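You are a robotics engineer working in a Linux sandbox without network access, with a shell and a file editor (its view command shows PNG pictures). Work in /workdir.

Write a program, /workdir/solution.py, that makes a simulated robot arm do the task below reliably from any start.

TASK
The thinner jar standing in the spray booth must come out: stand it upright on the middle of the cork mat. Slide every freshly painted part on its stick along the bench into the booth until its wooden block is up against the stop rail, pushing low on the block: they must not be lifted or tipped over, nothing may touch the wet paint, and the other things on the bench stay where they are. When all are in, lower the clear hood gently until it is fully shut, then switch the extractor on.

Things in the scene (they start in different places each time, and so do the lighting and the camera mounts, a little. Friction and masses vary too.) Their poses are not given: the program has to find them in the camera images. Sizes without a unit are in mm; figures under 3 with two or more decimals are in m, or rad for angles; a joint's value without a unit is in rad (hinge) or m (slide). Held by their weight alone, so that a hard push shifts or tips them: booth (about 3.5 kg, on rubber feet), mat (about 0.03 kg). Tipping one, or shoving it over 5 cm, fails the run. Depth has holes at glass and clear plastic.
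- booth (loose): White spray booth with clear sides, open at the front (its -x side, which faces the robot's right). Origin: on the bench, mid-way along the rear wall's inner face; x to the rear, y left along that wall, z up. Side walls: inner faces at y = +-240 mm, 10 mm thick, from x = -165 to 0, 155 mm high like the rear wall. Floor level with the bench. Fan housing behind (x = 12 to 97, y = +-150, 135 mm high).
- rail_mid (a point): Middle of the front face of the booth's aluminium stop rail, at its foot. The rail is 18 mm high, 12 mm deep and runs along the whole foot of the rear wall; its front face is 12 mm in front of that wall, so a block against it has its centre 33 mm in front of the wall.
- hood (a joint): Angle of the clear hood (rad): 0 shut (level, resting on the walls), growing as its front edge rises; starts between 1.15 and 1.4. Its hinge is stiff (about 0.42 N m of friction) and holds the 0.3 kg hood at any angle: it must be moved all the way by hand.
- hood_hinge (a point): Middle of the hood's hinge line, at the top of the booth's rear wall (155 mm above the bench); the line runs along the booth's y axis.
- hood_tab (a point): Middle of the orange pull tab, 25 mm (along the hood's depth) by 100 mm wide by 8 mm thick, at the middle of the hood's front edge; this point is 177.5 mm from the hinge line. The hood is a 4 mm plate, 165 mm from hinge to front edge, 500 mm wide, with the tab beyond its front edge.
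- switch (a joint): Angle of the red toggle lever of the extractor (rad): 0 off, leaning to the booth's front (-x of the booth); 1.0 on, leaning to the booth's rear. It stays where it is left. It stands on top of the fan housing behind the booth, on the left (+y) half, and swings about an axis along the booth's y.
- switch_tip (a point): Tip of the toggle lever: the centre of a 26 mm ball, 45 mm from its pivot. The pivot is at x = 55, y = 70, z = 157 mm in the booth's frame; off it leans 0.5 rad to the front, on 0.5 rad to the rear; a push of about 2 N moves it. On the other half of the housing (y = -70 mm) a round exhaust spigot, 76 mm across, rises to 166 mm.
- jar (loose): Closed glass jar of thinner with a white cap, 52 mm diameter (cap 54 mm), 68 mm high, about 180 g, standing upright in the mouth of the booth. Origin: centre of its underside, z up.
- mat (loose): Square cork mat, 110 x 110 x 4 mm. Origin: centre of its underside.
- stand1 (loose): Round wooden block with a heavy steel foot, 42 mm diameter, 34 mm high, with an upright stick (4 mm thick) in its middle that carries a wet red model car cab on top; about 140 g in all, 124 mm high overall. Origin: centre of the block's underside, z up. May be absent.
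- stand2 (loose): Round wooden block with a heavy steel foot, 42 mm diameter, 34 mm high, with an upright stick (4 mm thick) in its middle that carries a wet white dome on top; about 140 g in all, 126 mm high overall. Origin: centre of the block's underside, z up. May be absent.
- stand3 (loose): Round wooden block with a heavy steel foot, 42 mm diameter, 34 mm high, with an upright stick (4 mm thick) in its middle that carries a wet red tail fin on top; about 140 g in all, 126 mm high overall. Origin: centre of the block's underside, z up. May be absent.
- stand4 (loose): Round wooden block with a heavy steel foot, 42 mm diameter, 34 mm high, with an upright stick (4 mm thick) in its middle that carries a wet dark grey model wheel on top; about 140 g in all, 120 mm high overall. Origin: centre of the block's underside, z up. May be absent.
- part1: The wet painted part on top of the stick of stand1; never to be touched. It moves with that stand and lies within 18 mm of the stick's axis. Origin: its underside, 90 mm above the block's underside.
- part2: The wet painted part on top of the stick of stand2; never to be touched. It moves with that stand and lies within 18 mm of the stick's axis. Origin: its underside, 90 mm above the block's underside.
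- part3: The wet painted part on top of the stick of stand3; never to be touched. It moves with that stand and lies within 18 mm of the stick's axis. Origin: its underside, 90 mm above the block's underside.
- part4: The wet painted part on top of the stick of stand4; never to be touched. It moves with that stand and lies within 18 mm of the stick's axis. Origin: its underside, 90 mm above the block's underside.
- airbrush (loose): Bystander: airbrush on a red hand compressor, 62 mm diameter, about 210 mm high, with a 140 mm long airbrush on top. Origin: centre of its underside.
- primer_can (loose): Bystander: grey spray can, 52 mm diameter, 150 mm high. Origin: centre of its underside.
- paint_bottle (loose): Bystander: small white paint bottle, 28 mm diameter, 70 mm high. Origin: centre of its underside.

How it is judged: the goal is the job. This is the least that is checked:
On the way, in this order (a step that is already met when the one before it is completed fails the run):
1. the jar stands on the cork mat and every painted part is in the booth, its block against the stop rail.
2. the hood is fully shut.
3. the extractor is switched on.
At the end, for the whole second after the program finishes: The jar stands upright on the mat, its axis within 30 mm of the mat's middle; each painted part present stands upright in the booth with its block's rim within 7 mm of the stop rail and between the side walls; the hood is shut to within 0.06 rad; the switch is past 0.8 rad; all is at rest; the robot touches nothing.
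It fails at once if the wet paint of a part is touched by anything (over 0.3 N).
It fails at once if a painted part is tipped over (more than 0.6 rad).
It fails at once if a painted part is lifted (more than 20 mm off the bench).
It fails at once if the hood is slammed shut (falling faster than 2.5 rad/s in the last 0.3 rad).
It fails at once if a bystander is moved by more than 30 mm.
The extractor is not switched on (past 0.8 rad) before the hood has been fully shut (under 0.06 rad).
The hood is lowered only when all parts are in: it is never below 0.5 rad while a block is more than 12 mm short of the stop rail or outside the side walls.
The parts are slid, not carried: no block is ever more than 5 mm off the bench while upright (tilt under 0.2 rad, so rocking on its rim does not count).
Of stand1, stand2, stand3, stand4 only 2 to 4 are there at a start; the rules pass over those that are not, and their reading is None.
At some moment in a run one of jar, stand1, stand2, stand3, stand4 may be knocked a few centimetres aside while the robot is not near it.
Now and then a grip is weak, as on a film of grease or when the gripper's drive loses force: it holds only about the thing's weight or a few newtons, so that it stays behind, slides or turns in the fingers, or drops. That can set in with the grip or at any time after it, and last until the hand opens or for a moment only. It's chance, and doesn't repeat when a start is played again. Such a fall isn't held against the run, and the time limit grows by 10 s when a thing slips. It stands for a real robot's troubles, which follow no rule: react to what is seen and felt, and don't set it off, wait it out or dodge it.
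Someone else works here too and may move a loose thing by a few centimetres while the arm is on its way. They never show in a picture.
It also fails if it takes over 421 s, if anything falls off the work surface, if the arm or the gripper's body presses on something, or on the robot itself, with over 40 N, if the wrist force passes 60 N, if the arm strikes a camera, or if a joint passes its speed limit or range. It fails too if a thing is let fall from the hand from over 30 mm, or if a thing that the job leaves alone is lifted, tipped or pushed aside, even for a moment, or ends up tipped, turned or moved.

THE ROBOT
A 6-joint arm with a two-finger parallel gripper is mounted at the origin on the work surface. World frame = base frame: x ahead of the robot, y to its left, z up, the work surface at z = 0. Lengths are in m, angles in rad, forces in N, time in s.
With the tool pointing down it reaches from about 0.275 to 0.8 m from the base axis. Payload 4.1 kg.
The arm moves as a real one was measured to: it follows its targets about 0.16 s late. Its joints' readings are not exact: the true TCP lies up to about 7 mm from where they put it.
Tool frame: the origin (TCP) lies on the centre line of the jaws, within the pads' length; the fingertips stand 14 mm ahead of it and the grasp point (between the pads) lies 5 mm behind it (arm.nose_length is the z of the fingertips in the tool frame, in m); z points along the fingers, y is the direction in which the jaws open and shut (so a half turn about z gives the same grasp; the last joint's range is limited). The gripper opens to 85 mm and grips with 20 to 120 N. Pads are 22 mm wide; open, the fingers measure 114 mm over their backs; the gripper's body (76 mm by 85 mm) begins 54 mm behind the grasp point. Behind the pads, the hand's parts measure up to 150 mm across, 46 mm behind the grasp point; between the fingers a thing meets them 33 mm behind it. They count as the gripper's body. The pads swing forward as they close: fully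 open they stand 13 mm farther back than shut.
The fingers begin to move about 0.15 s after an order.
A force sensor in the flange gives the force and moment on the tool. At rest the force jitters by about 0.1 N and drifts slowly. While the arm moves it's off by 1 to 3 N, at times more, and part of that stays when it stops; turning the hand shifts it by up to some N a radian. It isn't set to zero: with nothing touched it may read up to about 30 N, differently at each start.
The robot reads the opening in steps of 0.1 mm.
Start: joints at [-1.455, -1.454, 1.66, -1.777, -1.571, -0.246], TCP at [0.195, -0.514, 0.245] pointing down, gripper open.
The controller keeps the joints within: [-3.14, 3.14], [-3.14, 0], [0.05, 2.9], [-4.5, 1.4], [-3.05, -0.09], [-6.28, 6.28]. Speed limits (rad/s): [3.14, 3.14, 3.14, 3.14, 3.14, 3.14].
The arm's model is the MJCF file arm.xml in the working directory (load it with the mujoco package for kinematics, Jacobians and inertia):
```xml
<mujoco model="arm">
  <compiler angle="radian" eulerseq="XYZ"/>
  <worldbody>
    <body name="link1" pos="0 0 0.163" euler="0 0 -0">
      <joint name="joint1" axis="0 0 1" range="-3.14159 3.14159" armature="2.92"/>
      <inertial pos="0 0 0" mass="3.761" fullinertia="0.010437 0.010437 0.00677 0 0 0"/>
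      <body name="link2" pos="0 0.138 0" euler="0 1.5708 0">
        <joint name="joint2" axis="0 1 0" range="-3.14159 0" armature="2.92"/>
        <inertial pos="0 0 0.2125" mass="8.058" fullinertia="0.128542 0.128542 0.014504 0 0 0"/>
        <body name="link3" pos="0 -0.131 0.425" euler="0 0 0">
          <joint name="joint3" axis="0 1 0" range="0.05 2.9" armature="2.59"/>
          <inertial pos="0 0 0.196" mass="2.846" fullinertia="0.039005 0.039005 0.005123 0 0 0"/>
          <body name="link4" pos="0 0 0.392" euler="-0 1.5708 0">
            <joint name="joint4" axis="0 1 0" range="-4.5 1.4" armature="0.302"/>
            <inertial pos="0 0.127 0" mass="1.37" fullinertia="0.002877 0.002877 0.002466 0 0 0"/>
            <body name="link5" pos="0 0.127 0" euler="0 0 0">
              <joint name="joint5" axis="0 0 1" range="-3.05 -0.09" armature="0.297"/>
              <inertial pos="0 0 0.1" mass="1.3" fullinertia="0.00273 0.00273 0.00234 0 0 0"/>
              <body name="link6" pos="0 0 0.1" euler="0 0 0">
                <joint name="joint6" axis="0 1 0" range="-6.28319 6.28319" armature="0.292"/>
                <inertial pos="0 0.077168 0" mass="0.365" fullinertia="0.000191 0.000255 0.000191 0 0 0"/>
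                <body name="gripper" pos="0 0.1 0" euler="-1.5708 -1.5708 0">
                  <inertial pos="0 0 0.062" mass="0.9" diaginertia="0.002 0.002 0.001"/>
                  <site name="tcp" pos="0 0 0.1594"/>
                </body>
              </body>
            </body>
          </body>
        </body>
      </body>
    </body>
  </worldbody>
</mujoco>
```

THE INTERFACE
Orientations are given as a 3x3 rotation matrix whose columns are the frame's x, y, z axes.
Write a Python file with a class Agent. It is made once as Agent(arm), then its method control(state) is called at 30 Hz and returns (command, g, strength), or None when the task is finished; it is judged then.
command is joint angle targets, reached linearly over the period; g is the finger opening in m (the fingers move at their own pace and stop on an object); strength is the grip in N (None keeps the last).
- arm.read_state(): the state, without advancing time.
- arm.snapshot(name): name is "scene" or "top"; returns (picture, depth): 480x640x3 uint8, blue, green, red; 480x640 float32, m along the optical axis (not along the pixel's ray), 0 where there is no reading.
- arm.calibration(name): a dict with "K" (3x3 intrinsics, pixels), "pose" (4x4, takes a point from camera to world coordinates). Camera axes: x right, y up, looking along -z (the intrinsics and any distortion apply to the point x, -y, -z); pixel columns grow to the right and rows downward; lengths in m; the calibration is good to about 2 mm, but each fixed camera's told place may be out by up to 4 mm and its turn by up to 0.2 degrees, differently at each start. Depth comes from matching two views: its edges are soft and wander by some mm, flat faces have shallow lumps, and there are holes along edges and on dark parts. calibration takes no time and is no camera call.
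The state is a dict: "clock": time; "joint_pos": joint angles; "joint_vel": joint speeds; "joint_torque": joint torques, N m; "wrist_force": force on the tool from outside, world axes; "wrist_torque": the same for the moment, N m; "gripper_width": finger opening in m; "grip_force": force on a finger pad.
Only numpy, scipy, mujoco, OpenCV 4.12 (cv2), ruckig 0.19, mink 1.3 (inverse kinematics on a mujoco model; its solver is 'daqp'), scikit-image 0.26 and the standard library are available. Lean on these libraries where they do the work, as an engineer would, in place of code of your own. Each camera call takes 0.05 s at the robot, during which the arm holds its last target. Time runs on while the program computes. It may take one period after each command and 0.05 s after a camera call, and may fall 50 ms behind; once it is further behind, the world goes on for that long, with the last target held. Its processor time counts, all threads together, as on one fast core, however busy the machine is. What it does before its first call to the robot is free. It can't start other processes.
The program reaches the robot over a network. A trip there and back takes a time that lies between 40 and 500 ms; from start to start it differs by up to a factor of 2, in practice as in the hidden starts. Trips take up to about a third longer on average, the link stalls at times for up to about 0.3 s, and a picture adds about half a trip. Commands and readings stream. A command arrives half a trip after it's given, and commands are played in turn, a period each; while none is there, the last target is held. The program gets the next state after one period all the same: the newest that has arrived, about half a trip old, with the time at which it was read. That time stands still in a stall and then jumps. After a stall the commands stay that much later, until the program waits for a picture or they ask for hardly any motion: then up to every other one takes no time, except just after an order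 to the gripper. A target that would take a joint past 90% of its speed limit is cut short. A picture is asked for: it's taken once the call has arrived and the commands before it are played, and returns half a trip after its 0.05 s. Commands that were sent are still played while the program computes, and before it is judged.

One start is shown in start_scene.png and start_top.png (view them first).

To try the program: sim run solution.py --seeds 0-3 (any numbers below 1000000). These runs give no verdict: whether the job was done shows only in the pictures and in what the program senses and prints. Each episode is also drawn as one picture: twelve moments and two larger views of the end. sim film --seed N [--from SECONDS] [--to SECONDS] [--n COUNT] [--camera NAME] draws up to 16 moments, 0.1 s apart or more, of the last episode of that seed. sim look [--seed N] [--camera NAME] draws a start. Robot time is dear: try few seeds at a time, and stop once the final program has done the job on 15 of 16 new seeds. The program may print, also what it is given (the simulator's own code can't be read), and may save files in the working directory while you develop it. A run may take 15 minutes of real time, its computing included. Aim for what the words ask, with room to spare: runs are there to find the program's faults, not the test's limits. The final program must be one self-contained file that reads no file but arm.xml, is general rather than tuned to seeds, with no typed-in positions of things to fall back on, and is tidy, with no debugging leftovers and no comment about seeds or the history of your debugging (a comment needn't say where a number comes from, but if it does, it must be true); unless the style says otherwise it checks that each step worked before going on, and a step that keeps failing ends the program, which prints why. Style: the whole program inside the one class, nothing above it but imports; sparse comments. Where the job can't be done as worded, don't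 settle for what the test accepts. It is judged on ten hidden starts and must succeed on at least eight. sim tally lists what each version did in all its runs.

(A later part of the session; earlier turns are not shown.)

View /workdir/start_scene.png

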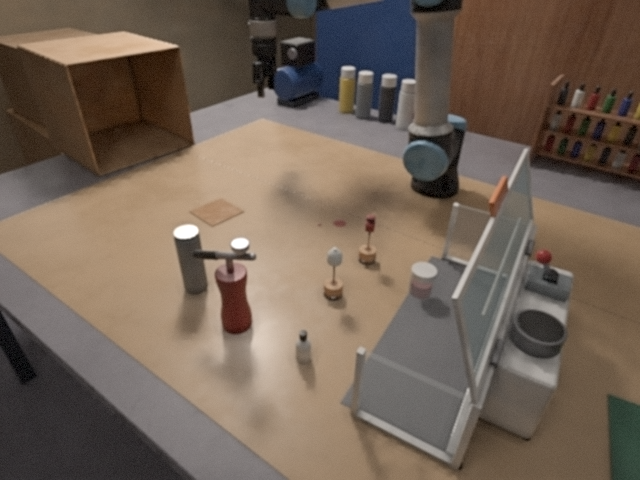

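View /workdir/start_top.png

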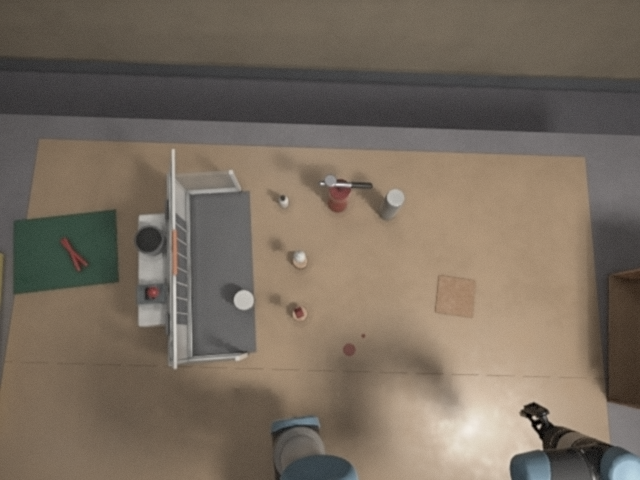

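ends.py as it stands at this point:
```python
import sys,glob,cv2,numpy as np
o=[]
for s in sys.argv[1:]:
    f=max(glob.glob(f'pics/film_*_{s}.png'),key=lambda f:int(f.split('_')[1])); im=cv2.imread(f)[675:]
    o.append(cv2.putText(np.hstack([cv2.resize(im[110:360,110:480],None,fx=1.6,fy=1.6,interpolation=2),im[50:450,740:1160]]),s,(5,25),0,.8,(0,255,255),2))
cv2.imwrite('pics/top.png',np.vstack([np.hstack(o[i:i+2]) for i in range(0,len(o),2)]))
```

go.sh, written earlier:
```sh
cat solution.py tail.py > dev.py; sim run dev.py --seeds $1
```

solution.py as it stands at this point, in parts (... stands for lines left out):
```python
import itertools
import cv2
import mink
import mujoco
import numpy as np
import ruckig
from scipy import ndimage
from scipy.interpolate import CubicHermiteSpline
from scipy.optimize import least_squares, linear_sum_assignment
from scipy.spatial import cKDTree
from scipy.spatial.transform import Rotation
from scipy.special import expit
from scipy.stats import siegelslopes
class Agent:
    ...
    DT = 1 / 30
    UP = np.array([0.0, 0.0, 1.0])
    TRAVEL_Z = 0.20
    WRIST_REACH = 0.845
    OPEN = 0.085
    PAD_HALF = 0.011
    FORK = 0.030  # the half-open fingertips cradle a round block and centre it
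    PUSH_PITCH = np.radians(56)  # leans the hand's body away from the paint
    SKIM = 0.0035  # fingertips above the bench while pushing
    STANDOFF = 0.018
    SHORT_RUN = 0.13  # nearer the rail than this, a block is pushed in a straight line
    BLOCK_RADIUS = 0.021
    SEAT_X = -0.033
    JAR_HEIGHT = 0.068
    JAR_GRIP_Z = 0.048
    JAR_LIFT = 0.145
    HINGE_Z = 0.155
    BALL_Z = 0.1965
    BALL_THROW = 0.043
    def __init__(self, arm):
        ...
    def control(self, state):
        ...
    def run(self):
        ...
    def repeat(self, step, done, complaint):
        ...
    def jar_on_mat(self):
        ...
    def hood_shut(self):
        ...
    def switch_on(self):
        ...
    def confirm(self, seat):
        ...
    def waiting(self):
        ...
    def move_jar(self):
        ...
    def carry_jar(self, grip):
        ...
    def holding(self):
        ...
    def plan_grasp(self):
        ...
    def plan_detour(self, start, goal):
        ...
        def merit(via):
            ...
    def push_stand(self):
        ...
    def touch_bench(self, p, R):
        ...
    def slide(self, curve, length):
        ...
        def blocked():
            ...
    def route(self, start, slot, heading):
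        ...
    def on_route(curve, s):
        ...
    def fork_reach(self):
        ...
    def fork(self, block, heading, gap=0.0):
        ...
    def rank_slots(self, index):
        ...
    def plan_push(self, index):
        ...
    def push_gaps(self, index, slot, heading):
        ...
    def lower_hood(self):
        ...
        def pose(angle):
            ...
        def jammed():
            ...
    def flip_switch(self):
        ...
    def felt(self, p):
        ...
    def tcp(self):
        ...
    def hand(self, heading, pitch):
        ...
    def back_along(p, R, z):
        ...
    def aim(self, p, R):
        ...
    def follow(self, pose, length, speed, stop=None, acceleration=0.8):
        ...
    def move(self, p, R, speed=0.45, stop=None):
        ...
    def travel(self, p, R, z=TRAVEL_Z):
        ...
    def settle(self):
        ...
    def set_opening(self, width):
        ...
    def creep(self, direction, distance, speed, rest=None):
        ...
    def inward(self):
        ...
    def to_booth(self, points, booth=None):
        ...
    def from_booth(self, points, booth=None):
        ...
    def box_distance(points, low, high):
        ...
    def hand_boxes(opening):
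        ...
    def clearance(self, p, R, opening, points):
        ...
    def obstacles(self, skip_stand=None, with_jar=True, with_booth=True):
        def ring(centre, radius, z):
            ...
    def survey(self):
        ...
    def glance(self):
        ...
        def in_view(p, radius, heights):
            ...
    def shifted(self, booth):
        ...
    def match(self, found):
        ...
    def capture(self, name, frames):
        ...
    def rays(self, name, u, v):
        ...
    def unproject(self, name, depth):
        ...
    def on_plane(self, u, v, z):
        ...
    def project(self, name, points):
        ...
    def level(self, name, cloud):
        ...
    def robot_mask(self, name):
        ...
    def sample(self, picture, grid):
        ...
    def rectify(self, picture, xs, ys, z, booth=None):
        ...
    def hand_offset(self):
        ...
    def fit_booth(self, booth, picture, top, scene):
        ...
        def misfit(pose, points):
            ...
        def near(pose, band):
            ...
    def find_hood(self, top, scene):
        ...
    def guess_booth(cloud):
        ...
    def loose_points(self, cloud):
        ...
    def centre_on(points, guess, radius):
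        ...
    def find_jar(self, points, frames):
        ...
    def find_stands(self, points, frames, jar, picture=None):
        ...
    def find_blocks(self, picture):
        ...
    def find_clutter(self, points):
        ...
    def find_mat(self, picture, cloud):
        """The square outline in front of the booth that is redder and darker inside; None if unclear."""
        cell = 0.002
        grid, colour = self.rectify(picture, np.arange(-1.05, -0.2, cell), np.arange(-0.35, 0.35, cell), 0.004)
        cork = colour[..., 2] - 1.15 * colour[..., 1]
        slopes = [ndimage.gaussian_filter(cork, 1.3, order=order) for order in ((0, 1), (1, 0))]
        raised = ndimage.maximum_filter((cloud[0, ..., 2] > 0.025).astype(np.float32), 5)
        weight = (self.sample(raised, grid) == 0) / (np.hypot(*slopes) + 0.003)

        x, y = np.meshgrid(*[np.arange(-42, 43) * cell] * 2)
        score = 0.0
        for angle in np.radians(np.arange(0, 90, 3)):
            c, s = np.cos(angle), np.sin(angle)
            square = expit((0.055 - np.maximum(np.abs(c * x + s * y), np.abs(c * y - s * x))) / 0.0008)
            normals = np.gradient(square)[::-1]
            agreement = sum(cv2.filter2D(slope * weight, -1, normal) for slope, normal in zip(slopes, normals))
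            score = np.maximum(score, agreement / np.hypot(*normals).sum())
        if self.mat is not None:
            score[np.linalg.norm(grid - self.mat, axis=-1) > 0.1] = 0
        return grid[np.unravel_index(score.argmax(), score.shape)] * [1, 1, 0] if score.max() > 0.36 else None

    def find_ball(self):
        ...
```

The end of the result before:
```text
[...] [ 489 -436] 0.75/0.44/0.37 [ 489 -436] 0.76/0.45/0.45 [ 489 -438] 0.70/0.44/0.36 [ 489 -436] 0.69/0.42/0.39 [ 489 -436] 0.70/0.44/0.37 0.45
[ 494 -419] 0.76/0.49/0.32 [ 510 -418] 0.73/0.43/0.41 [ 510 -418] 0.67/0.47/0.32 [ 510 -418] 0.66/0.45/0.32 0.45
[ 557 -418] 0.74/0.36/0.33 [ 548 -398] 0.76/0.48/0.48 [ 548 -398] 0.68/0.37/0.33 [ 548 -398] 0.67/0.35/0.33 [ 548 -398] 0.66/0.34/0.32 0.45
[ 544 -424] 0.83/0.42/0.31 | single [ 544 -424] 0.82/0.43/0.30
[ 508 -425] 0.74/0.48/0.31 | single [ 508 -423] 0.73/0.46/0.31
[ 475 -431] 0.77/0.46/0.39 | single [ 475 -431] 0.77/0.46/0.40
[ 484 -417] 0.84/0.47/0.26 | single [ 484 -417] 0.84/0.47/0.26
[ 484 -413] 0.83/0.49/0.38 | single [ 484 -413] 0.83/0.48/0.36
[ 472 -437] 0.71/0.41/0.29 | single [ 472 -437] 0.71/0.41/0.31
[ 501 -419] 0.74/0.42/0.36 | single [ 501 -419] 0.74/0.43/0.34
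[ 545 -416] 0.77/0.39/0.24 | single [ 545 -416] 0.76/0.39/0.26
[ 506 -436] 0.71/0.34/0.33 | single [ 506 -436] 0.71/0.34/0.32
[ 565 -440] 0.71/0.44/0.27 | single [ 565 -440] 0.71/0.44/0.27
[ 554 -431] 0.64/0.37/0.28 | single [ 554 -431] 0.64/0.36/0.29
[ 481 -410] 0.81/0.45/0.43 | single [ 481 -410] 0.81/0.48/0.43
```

```bash
cd /workdir; sed -i 's/score.max() > 0.36 else/score.max() > 0.5 else/' solution.py; awk 'length>120' solution.py; sim run solution.py --seeds 300-307 | grep -v drawn; python ends.py $(seq 300 307)
```

View /workdir/pics/top.png

```text
seed 300: ran (220.12 s, 5.41 s of it while the program computed)
  peaks (forces smoothed over 0.04 s; joint_speed as a share of its limit): {'wrist_N': 26.46, 'joint_speed': 0.47}; upsets: ['mat was moved 15 mm at 21.9 s']
  printed:
    Done at 219 s with 4 parts in the booth.
seed 301: ran (147.97 s, 4.1 s of it while the program computed)
  peaks (forces smoothed over 0.04 s; joint_speed as a share of its limit): {'wrist_N': 13.75, 'joint_speed': 0.42}; upsets: ['mat was moved 23 mm at 20.5 s']
  printed:
    Done at 147 s with 2 parts in the booth.
seed 302: ran (216.57 s, 5.49 s of it while the program computed)
  peaks (forces smoothed over 0.04 s; joint_speed as a share of its limit): {'wrist_N': 14.34, 'joint_speed': 0.42}; upsets: ['mat was moved 35 mm at 20.9 s']
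  printed:
    Done at 215 s with 4 parts in the booth.
seed 303: ran (223.45 s, 5.61 s of it while the program computed)
  peaks (forces smoothed over 0.04 s; joint_speed as a share of its limit): {'wrist_N': 21.83, 'joint_speed': 0.43}; upsets: ['stand3 knocked at 75.7 s']
  printed:
    Done at 222 s with 4 parts in the booth.
seed 304: ran (230.99 s, 5.32 s of it while the program computed)
  peaks (forces smoothed over 0.04 s; joint_speed as a share of its limit): {'wrist_N': 25.57, 'joint_speed': 0.44}
  printed:
    Done at 229 s with 4 parts in the booth.
seed 305: ran (221.37 s, 5.06 s of it while the program computed)
  peaks (forces smoothed over 0.04 s; joint_speed as a share of its limit): {'wrist_N': 18.39, 'joint_speed': 0.43}; upsets: ['stand1 knocked at 19.4 s', 'mat was moved 32 mm at 21.3 s']
  printed:
    Done at 220 s with 4 parts in the booth.
seed 306: ran (187.12 s, 4.49 s of it while the program computed)
  peaks (forces smoothed over 0.04 s; joint_speed as a share of its limit): {'wrist_N': 16.94, 'joint_speed': 0.43}; upsets: ['mat was moved 31 mm at 20.7 s']
  printed:
    Done at 186 s with 3 parts in the booth.
seed 307: ran (161.93 s, 3.88 s of it while the program computed)
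  peaks (forces smoothed over 0.04 s; joint_speed as a share of its limit): {'wrist_N': 16.32, 'joint_speed': 0.42}
  printed:
    Done at 160 s with 2 parts in the booth.
8 run
```

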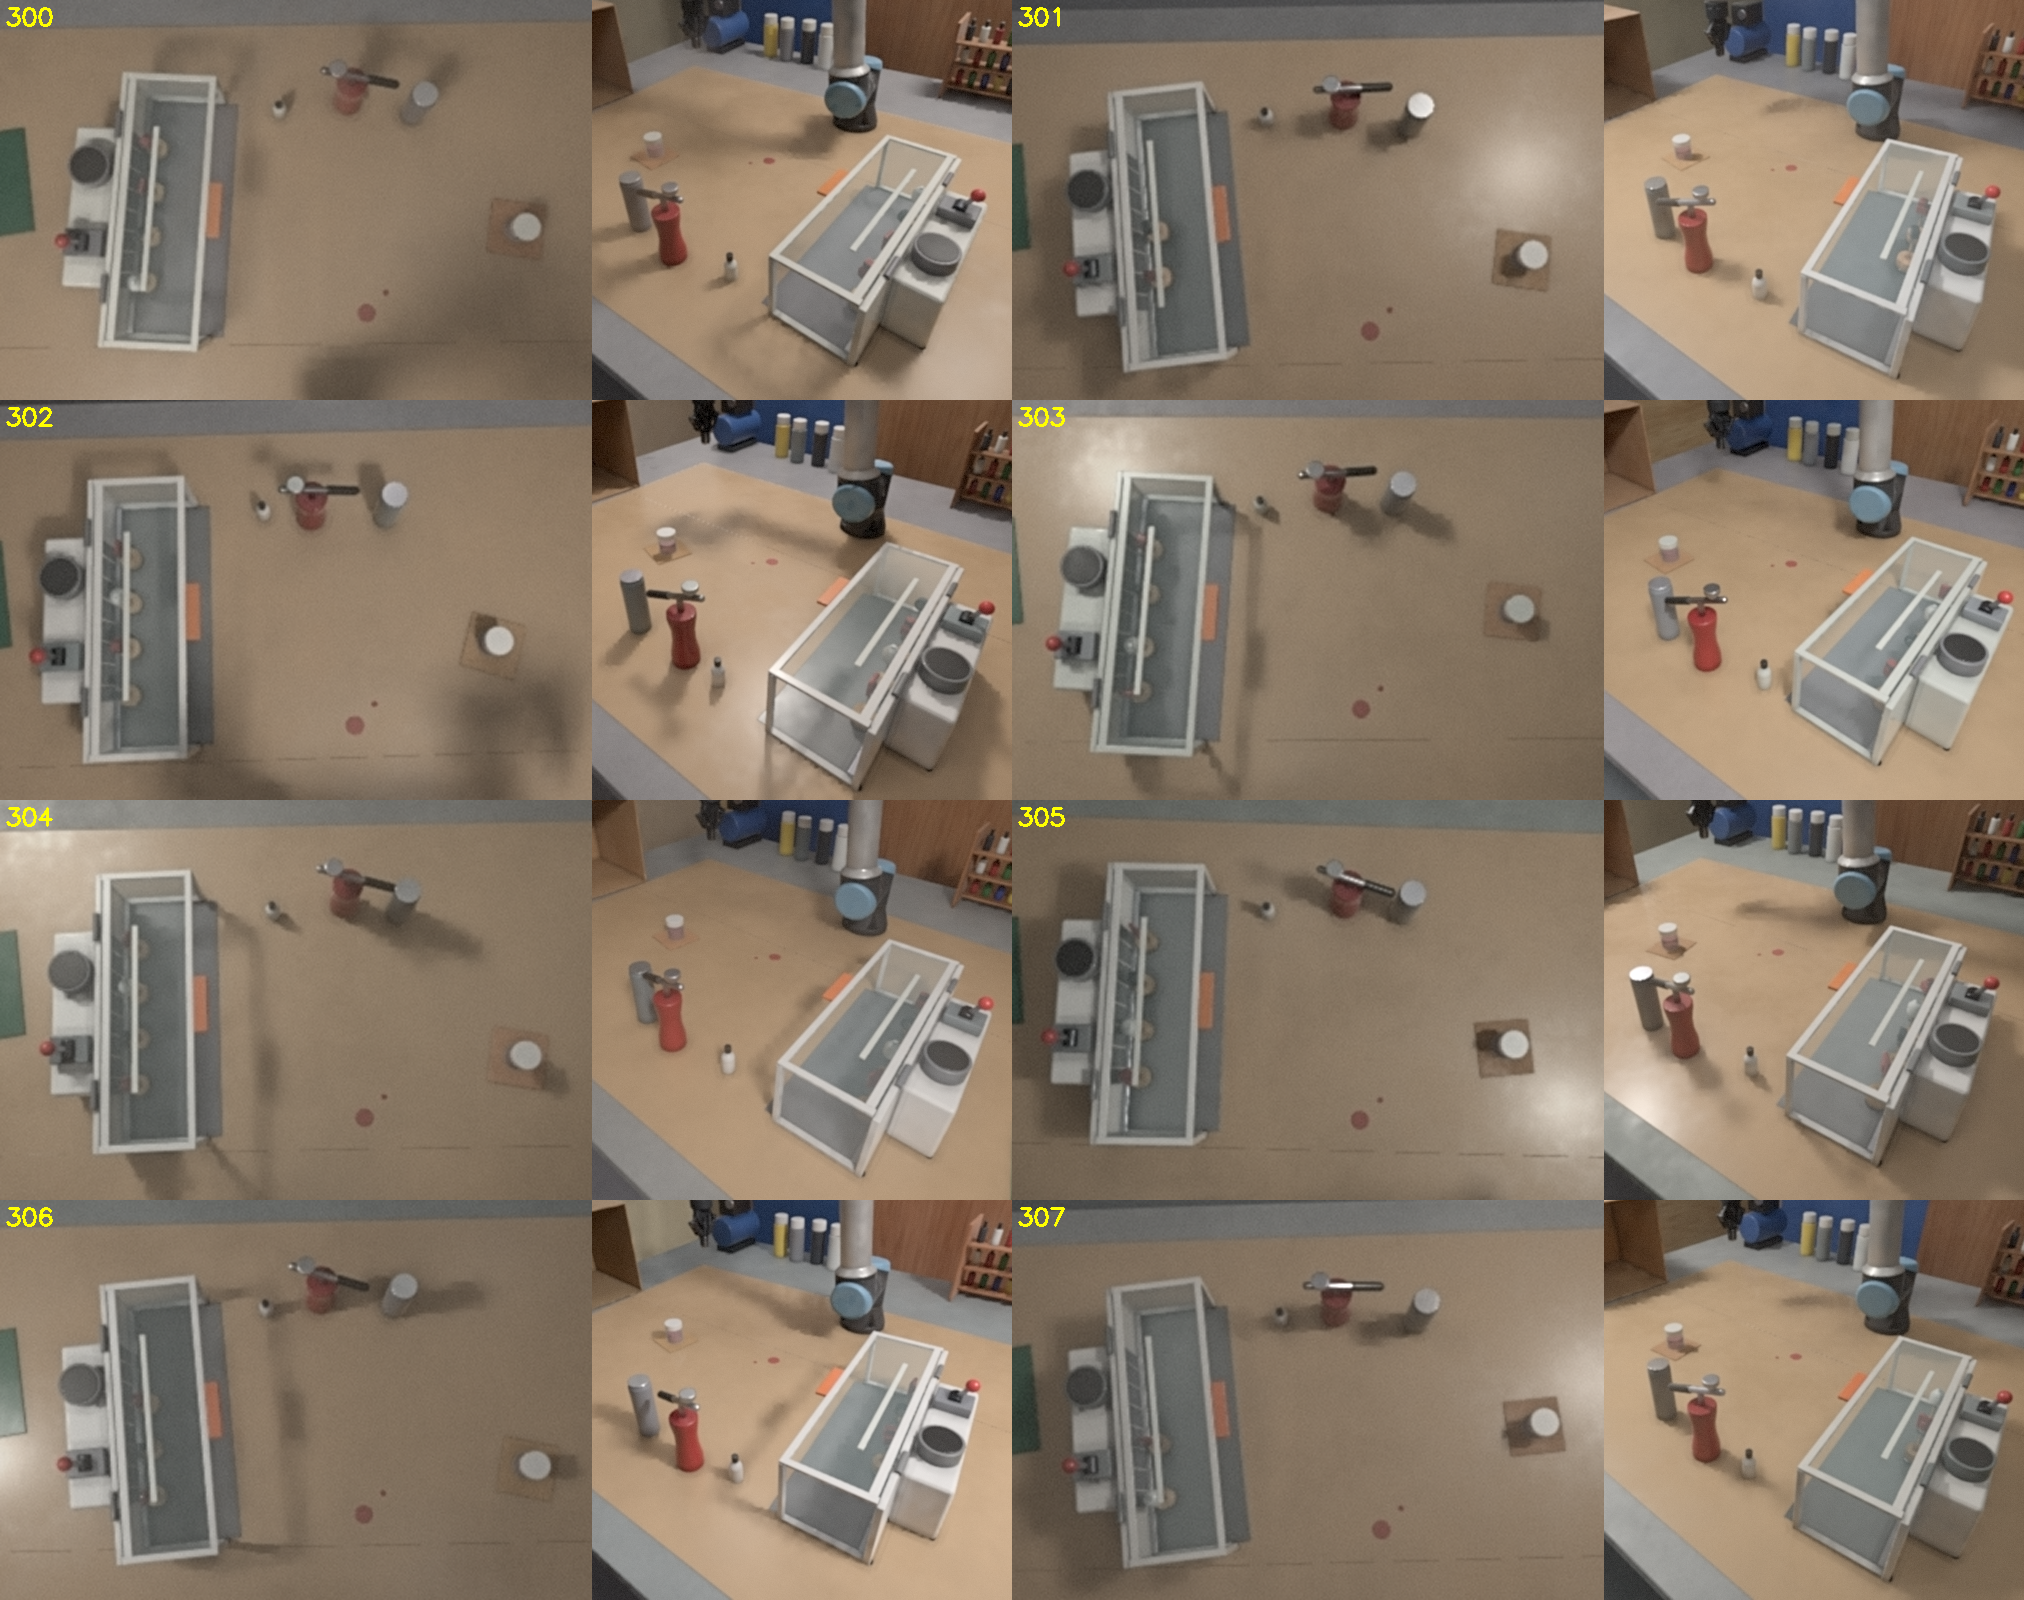

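```bash
cd /workdir; sim run solution.py --seeds 308-315 | grep -v drawn; python ends.py $(seq 308 315); sim tally | tail -2
for t in 56 57 58 59 60 61; do sim film --seed 302 --from $t --to $t.1 --n 1 >/dev/null; cp $(ls -t pics/part_*_302.png | head -1) /tmp/f$t.png; done
python - <<'E'
import cv2,numpy as np
I=[cv2.imread(f'/tmp/f{t}.png') for t in range(56,62)]; print(I[0].shape); h,w=I[0].shape[:2]
I=[i[:, :int(h*4/3)] for i in I]
I=[cv2.resize(i[int(.25*h):int(.75*h),int(.5*h):int(1.05*h)],(660,600),interpolation=2) for i in I]
cv2.imwrite('/workdir/pics/scene.png',np.vstack([np.hstack(I[:3]),np.hstack(I[3:])]))
E
```

View /workdir/pics/top.png

View /workdir/pics/scene.png

```text
seed 308: ran (185.92 s, 4.47 s of it while the program computed)
  peaks (forces smoothed over 0.04 s; joint_speed as a share of its limit): {'wrist_N': 11.68, 'joint_speed': 0.42}; upsets: ['mat was moved 21 mm at 21.0 s', 'stand1 knocked at 55.8 s']
  printed:
    Done at 184 s with 3 parts in the booth.
seed 309: ran (264.96 s, 6.17 s of it while the program computed)
  peaks (forces smoothed over 0.04 s; joint_speed as a share of its limit): {'wrist_N': 21.33, 'joint_speed': 0.43}; upsets: ['jar knocked at 41.2 s']
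  printed:
    Done at 263 s with 4 parts in the booth.
seed 310: ran (228.64 s, 5.28 s of it while the program computed)
  peaks (forces smoothed over 0.04 s; joint_speed as a share of its limit): {'wrist_N': 22.35, 'joint_speed': 0.43}
  printed:
    Done at 227 s with 4 parts in the booth.
seed 311: ran (184.07 s, 4.61 s of it while the program computed)
  peaks (forces smoothed over 0.04 s; joint_speed as a share of its limit): {'wrist_N': 12.59, 'joint_speed': 0.43}; upsets: ['stand1 knocked at 37.4 s']
  printed:
    Done at 183 s with 3 parts in the booth.
seed 312: ran (192.85 s, 4.5 s of it while the program computed)
  peaks (forces smoothed over 0.04 s; joint_speed as a share of its limit): {'wrist_N': 19.84, 'joint_speed': 0.45}; upsets: ['stand1 knocked at 22.1 s', 'mat was moved 31 mm at 22.5 s']
  printed:
    Done at 191 s with 3 parts in the booth.
seed 313: ran (148.57 s, 3.92 s of it while the program computed)
  peaks (forces smoothed over 0.04 s; joint_speed as a share of its limit): {'wrist_N': 21.58, 'joint_speed': 0.43}; upsets: ['mat was moved 16 mm at 21.6 s', 'stand3 knocked at 59.9 s']
  printed:
    Done at 147 s with 2 parts in the booth.
seed 314: ran (190.85 s, 4.38 s of it while the program computed)
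  peaks (forces smoothed over 0.04 s; joint_speed as a share of its limit): {'wrist_N': 21.89, 'joint_speed': 0.42}; upsets: ['mat was moved 18 mm at 22.5 s', 'stand3 knocked at 38.8 s']
  printed:
    Done at 189 s with 3 parts in the booth.
seed 315: ran (157.7 s, 3.62 s of it while the program computed)
  peaks (forces smoothed over 0.04 s; joint_speed as a share of its limit): {'wrist_N': 22.02, 'joint_speed': 0.43}; upsets: ['stand2 knocked at 62.0 s']
  printed:
    Done at 156 s with 2 parts in the booth.
8 run
version 13, dev.py: 2 runs, on seeds 206-207; peak wrist force 20 N, highest fall 0 mm, largest shift of a thing to be left alone 0 mm
version 14, solution.py as it stands: 16 runs, on seeds 300-315; peak wrist force 26 N, highest fall 0 mm, largest shift of a thing to be left alone 0 mm
(450, 1200, 3)
```

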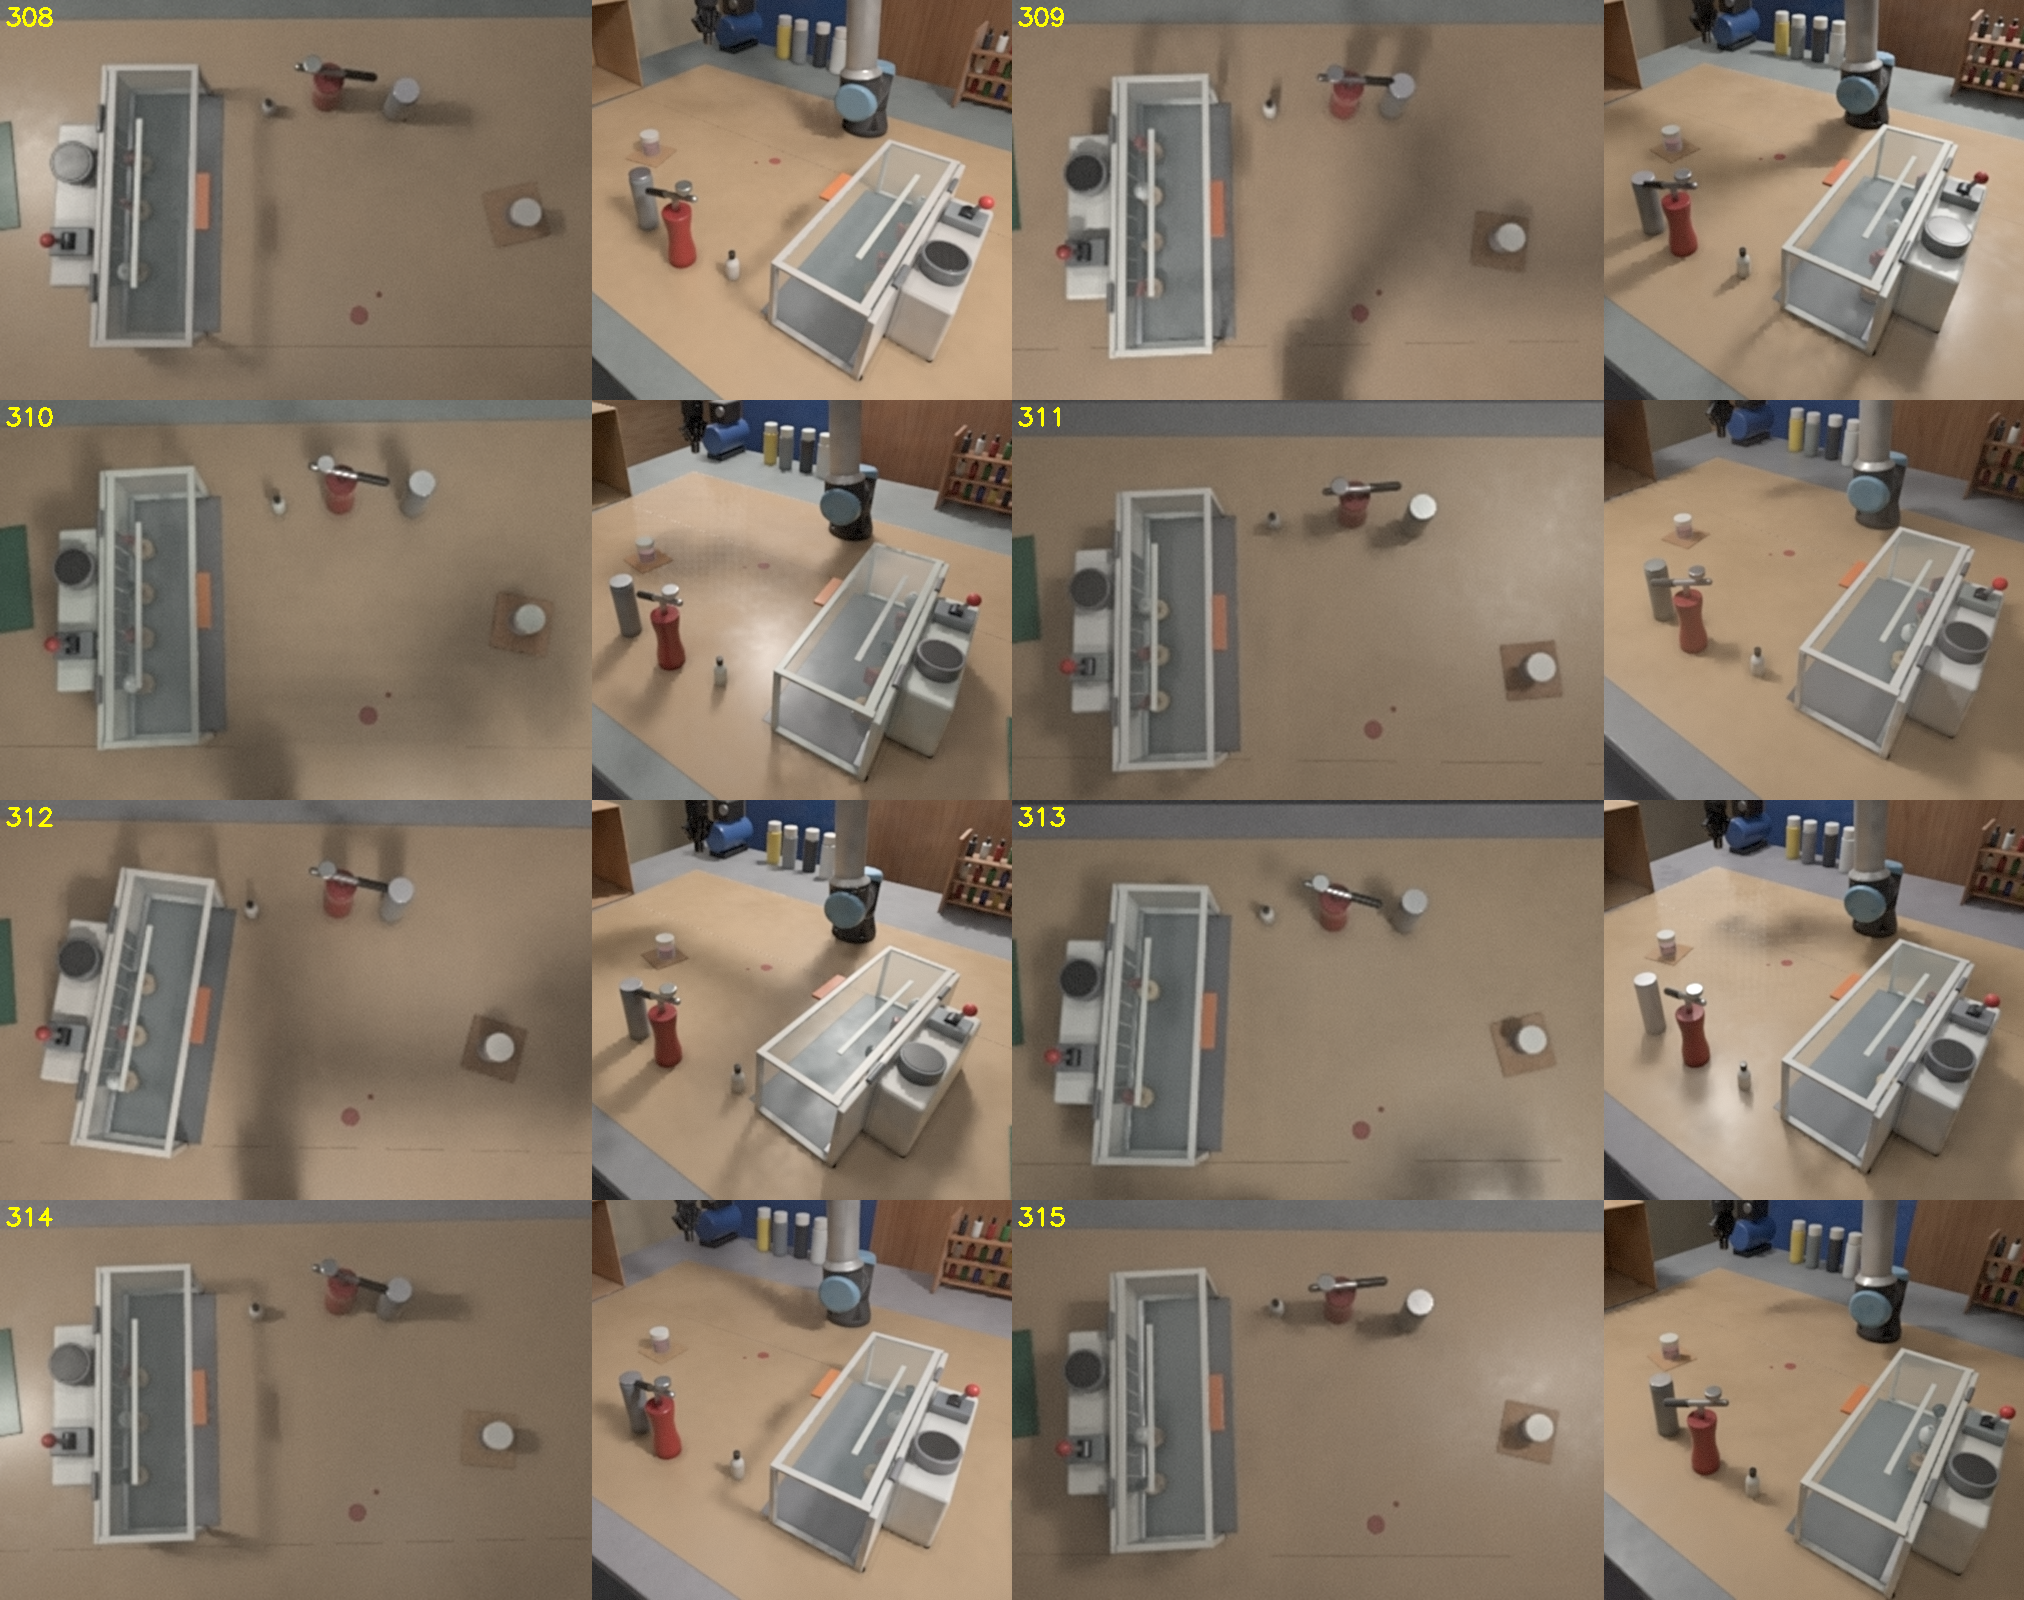

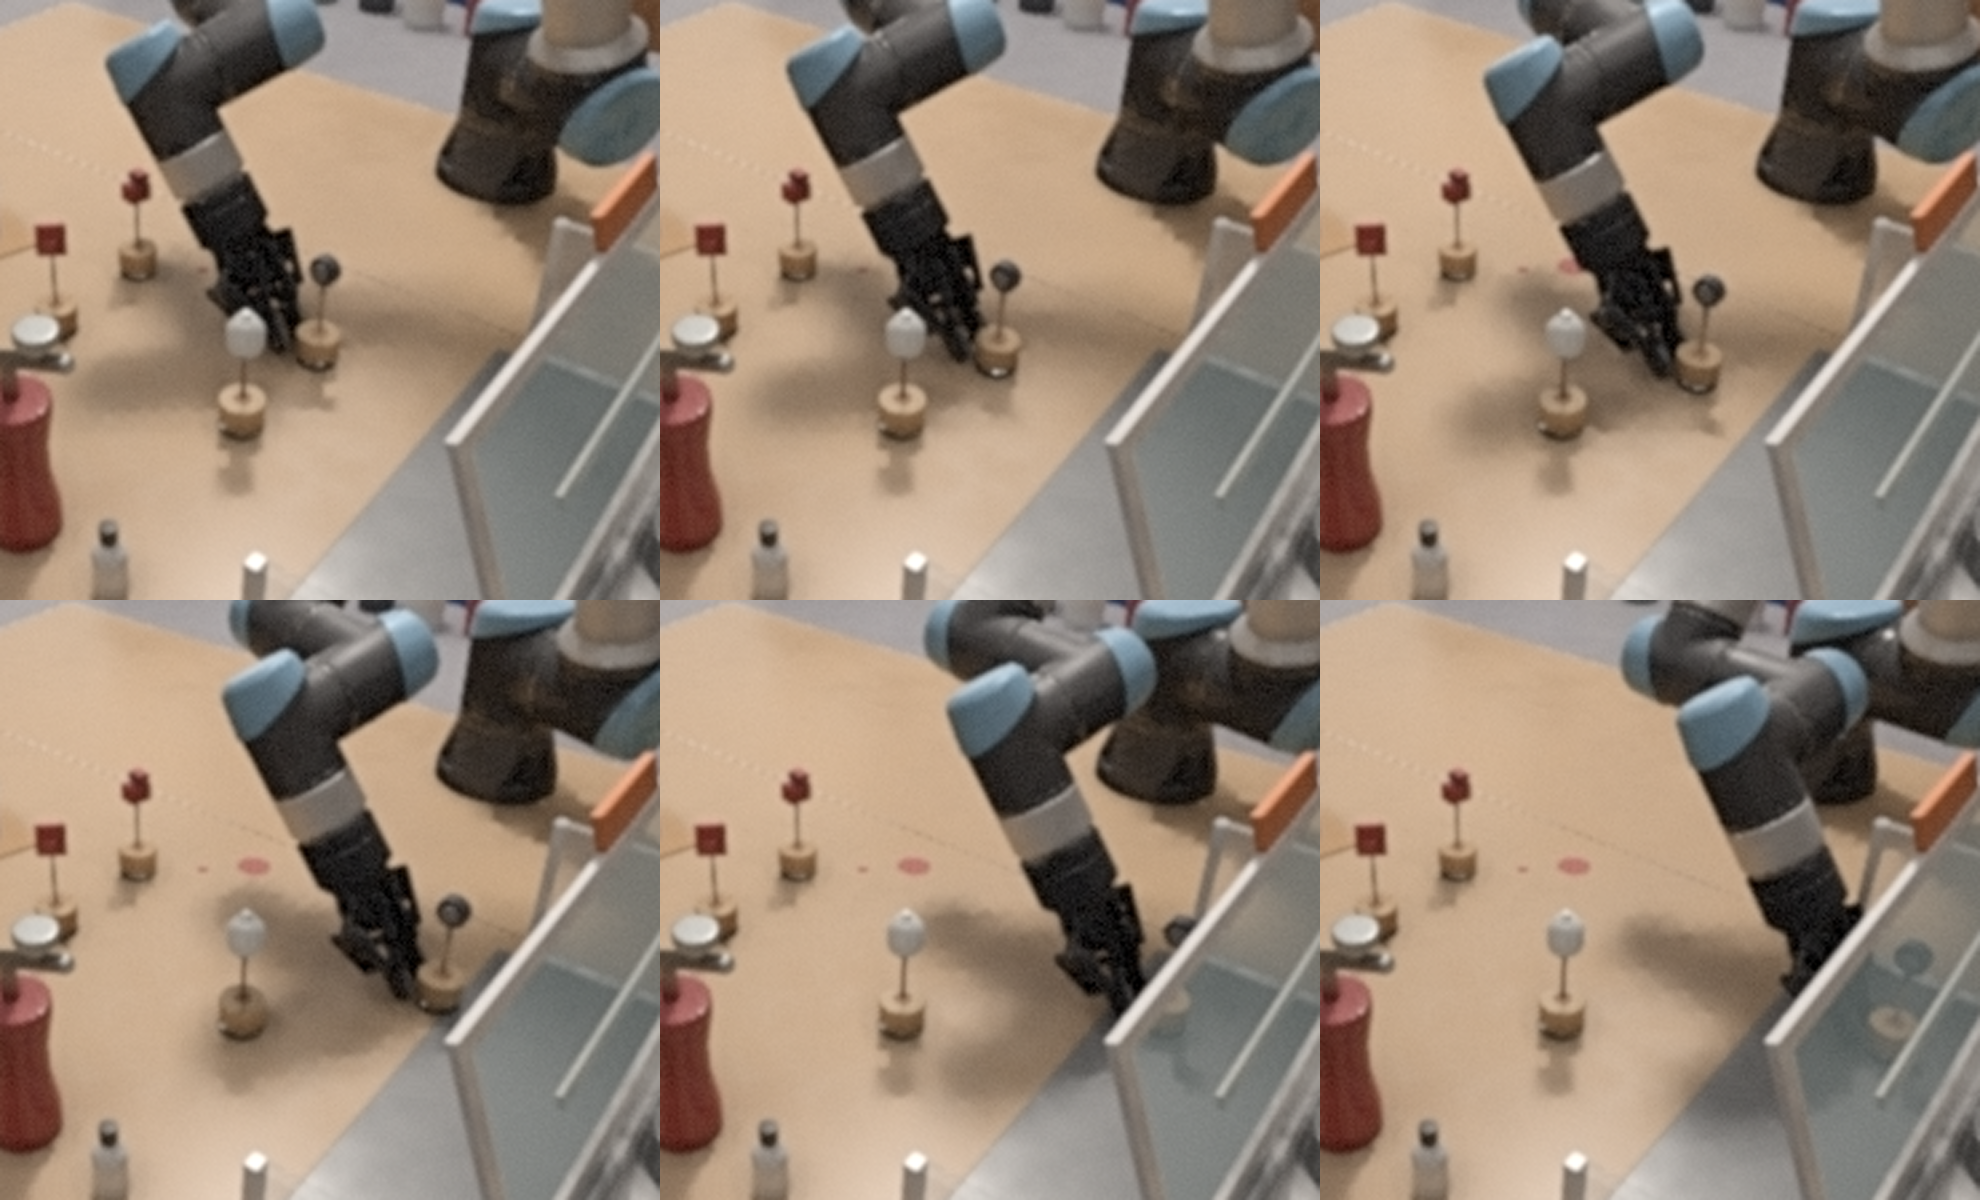

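```bash
cd /workdir; i=10; for t in 67 68 69 69.5 70 70.5 71 71.5 72 72.5 73 74; do sim film --seed 302 --from $t --to 80 --n 1 >/dev/null; cp $(ls -t pics/part_*_302.png | head -1) /tmp/g$i.png; i=$((i+1)); done
python - <<'E'
import cv2,numpy as np
I=[cv2.resize(cv2.imread(f'/tmp/g{t}.png')[200:320,370:470],(330,396),interpolation=2) for t in range(10,22)]
cv2.imwrite('/workdir/pics/scene.png',np.vstack([np.hstack(I[:6]),np.hstack(I[6:])]))
E
rm -rf data __pycache__ *.bak mc*.txt cap.py dev.py ed.py ends.py exp.py inj.py lv.py mc.py off.py rl.py sdbg.py tail.py u.py v.py go.sh; ls; sim tally | tail -1; grep -n '#' solution.py
```

View /workdir/pics/scene.png

```text
arm.xml
pics
solution.py
start_scene.png
start_top.png
version 14, solution.py as it stands: 16 runs, on seeds 300-315; peak wrist force 26 N, highest fall 0 mm, largest shift of a thing to be left alone 0 mm
26:    FORK = 0.030  # the half-open fingertips cradle a round block and centre it
27:    PUSH_PITCH = np.radians(56)  # leans the hand's body away from the paint
28:    SKIM = 0.0035  # fingertips above the bench while pushing
30:    SHORT_RUN = 0.13  # nearer the rail than this, a block is pushed in a straight line
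66:    # ---- the job ----
112:        booth = self.fit_booth(self.booth, self.picture, self.top, self.top[:0])  # same camera as the blocks
121:    # ---- jar ----
152:        beyond = self.mat + 0.075 * away / np.linalg.norm(away)  # leaves the mat in view
161:        # The slow stretch is long enough for a jar that has slid down in the fingers.
196:    # ---- stands ----
233:        cradled = length > 0.1  # a shorter push may end with the block still on one fingertip
335:    # ---- hood and switch ----
380:    # ---- motion ----
470:            # The lead over the measured position bounds the force, however late the readings are.
475:    # ---- geometry ----
526:    # ---- perception ----
778:        # Only the front of the outline counts: the part overlaps the rear.
```

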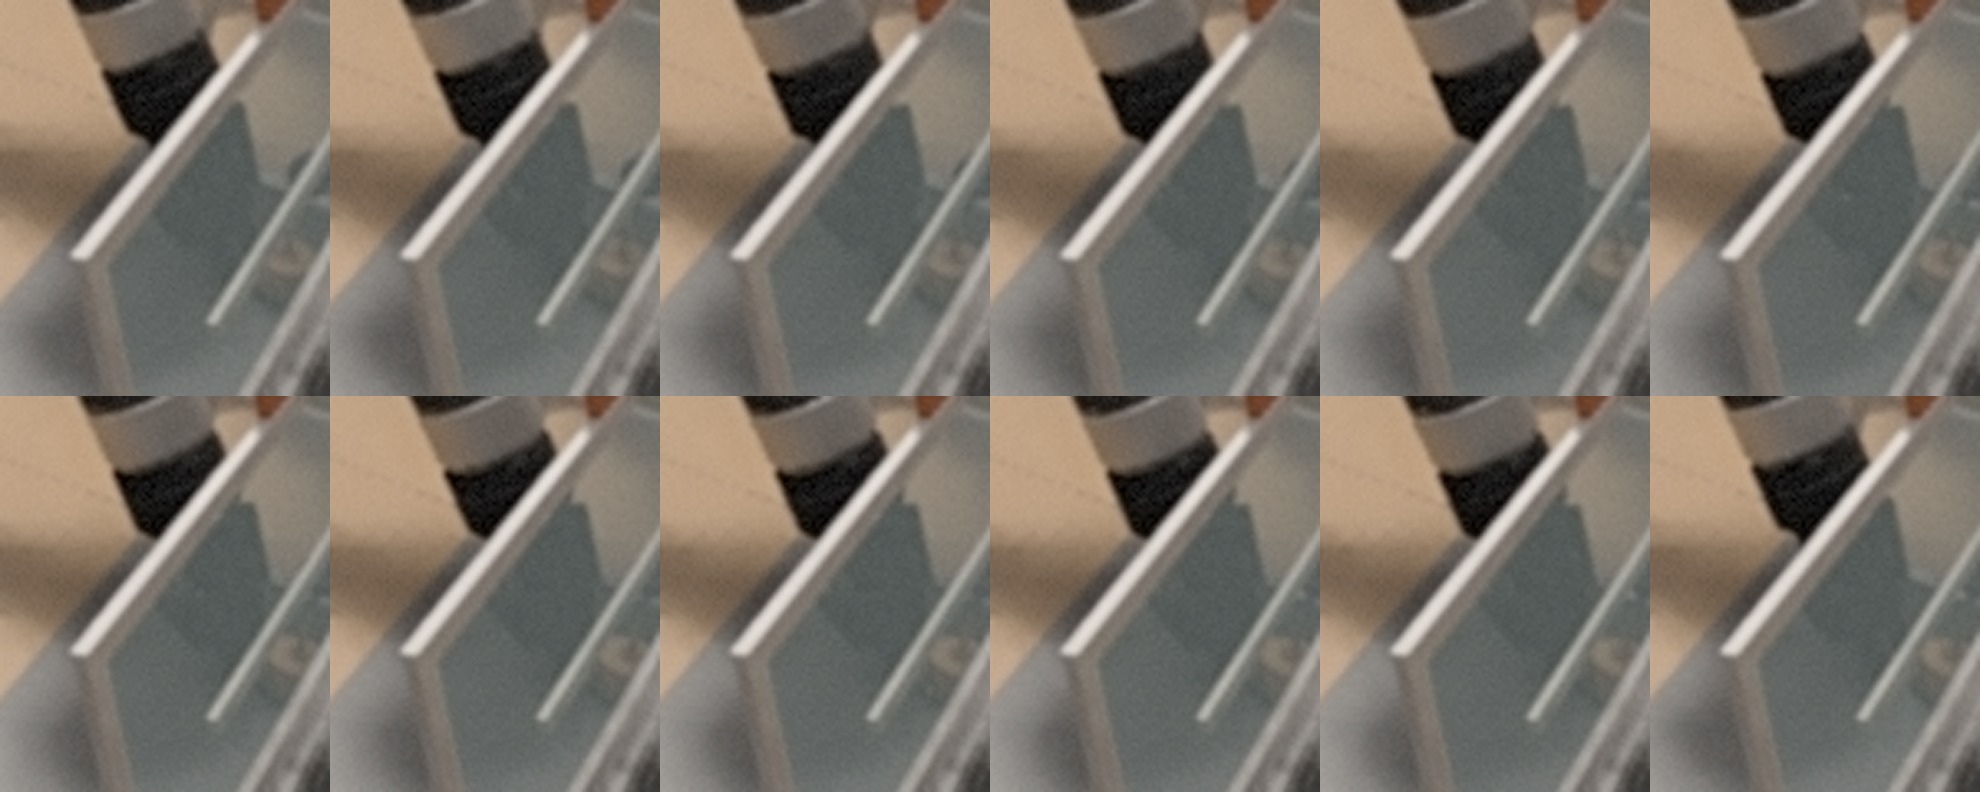

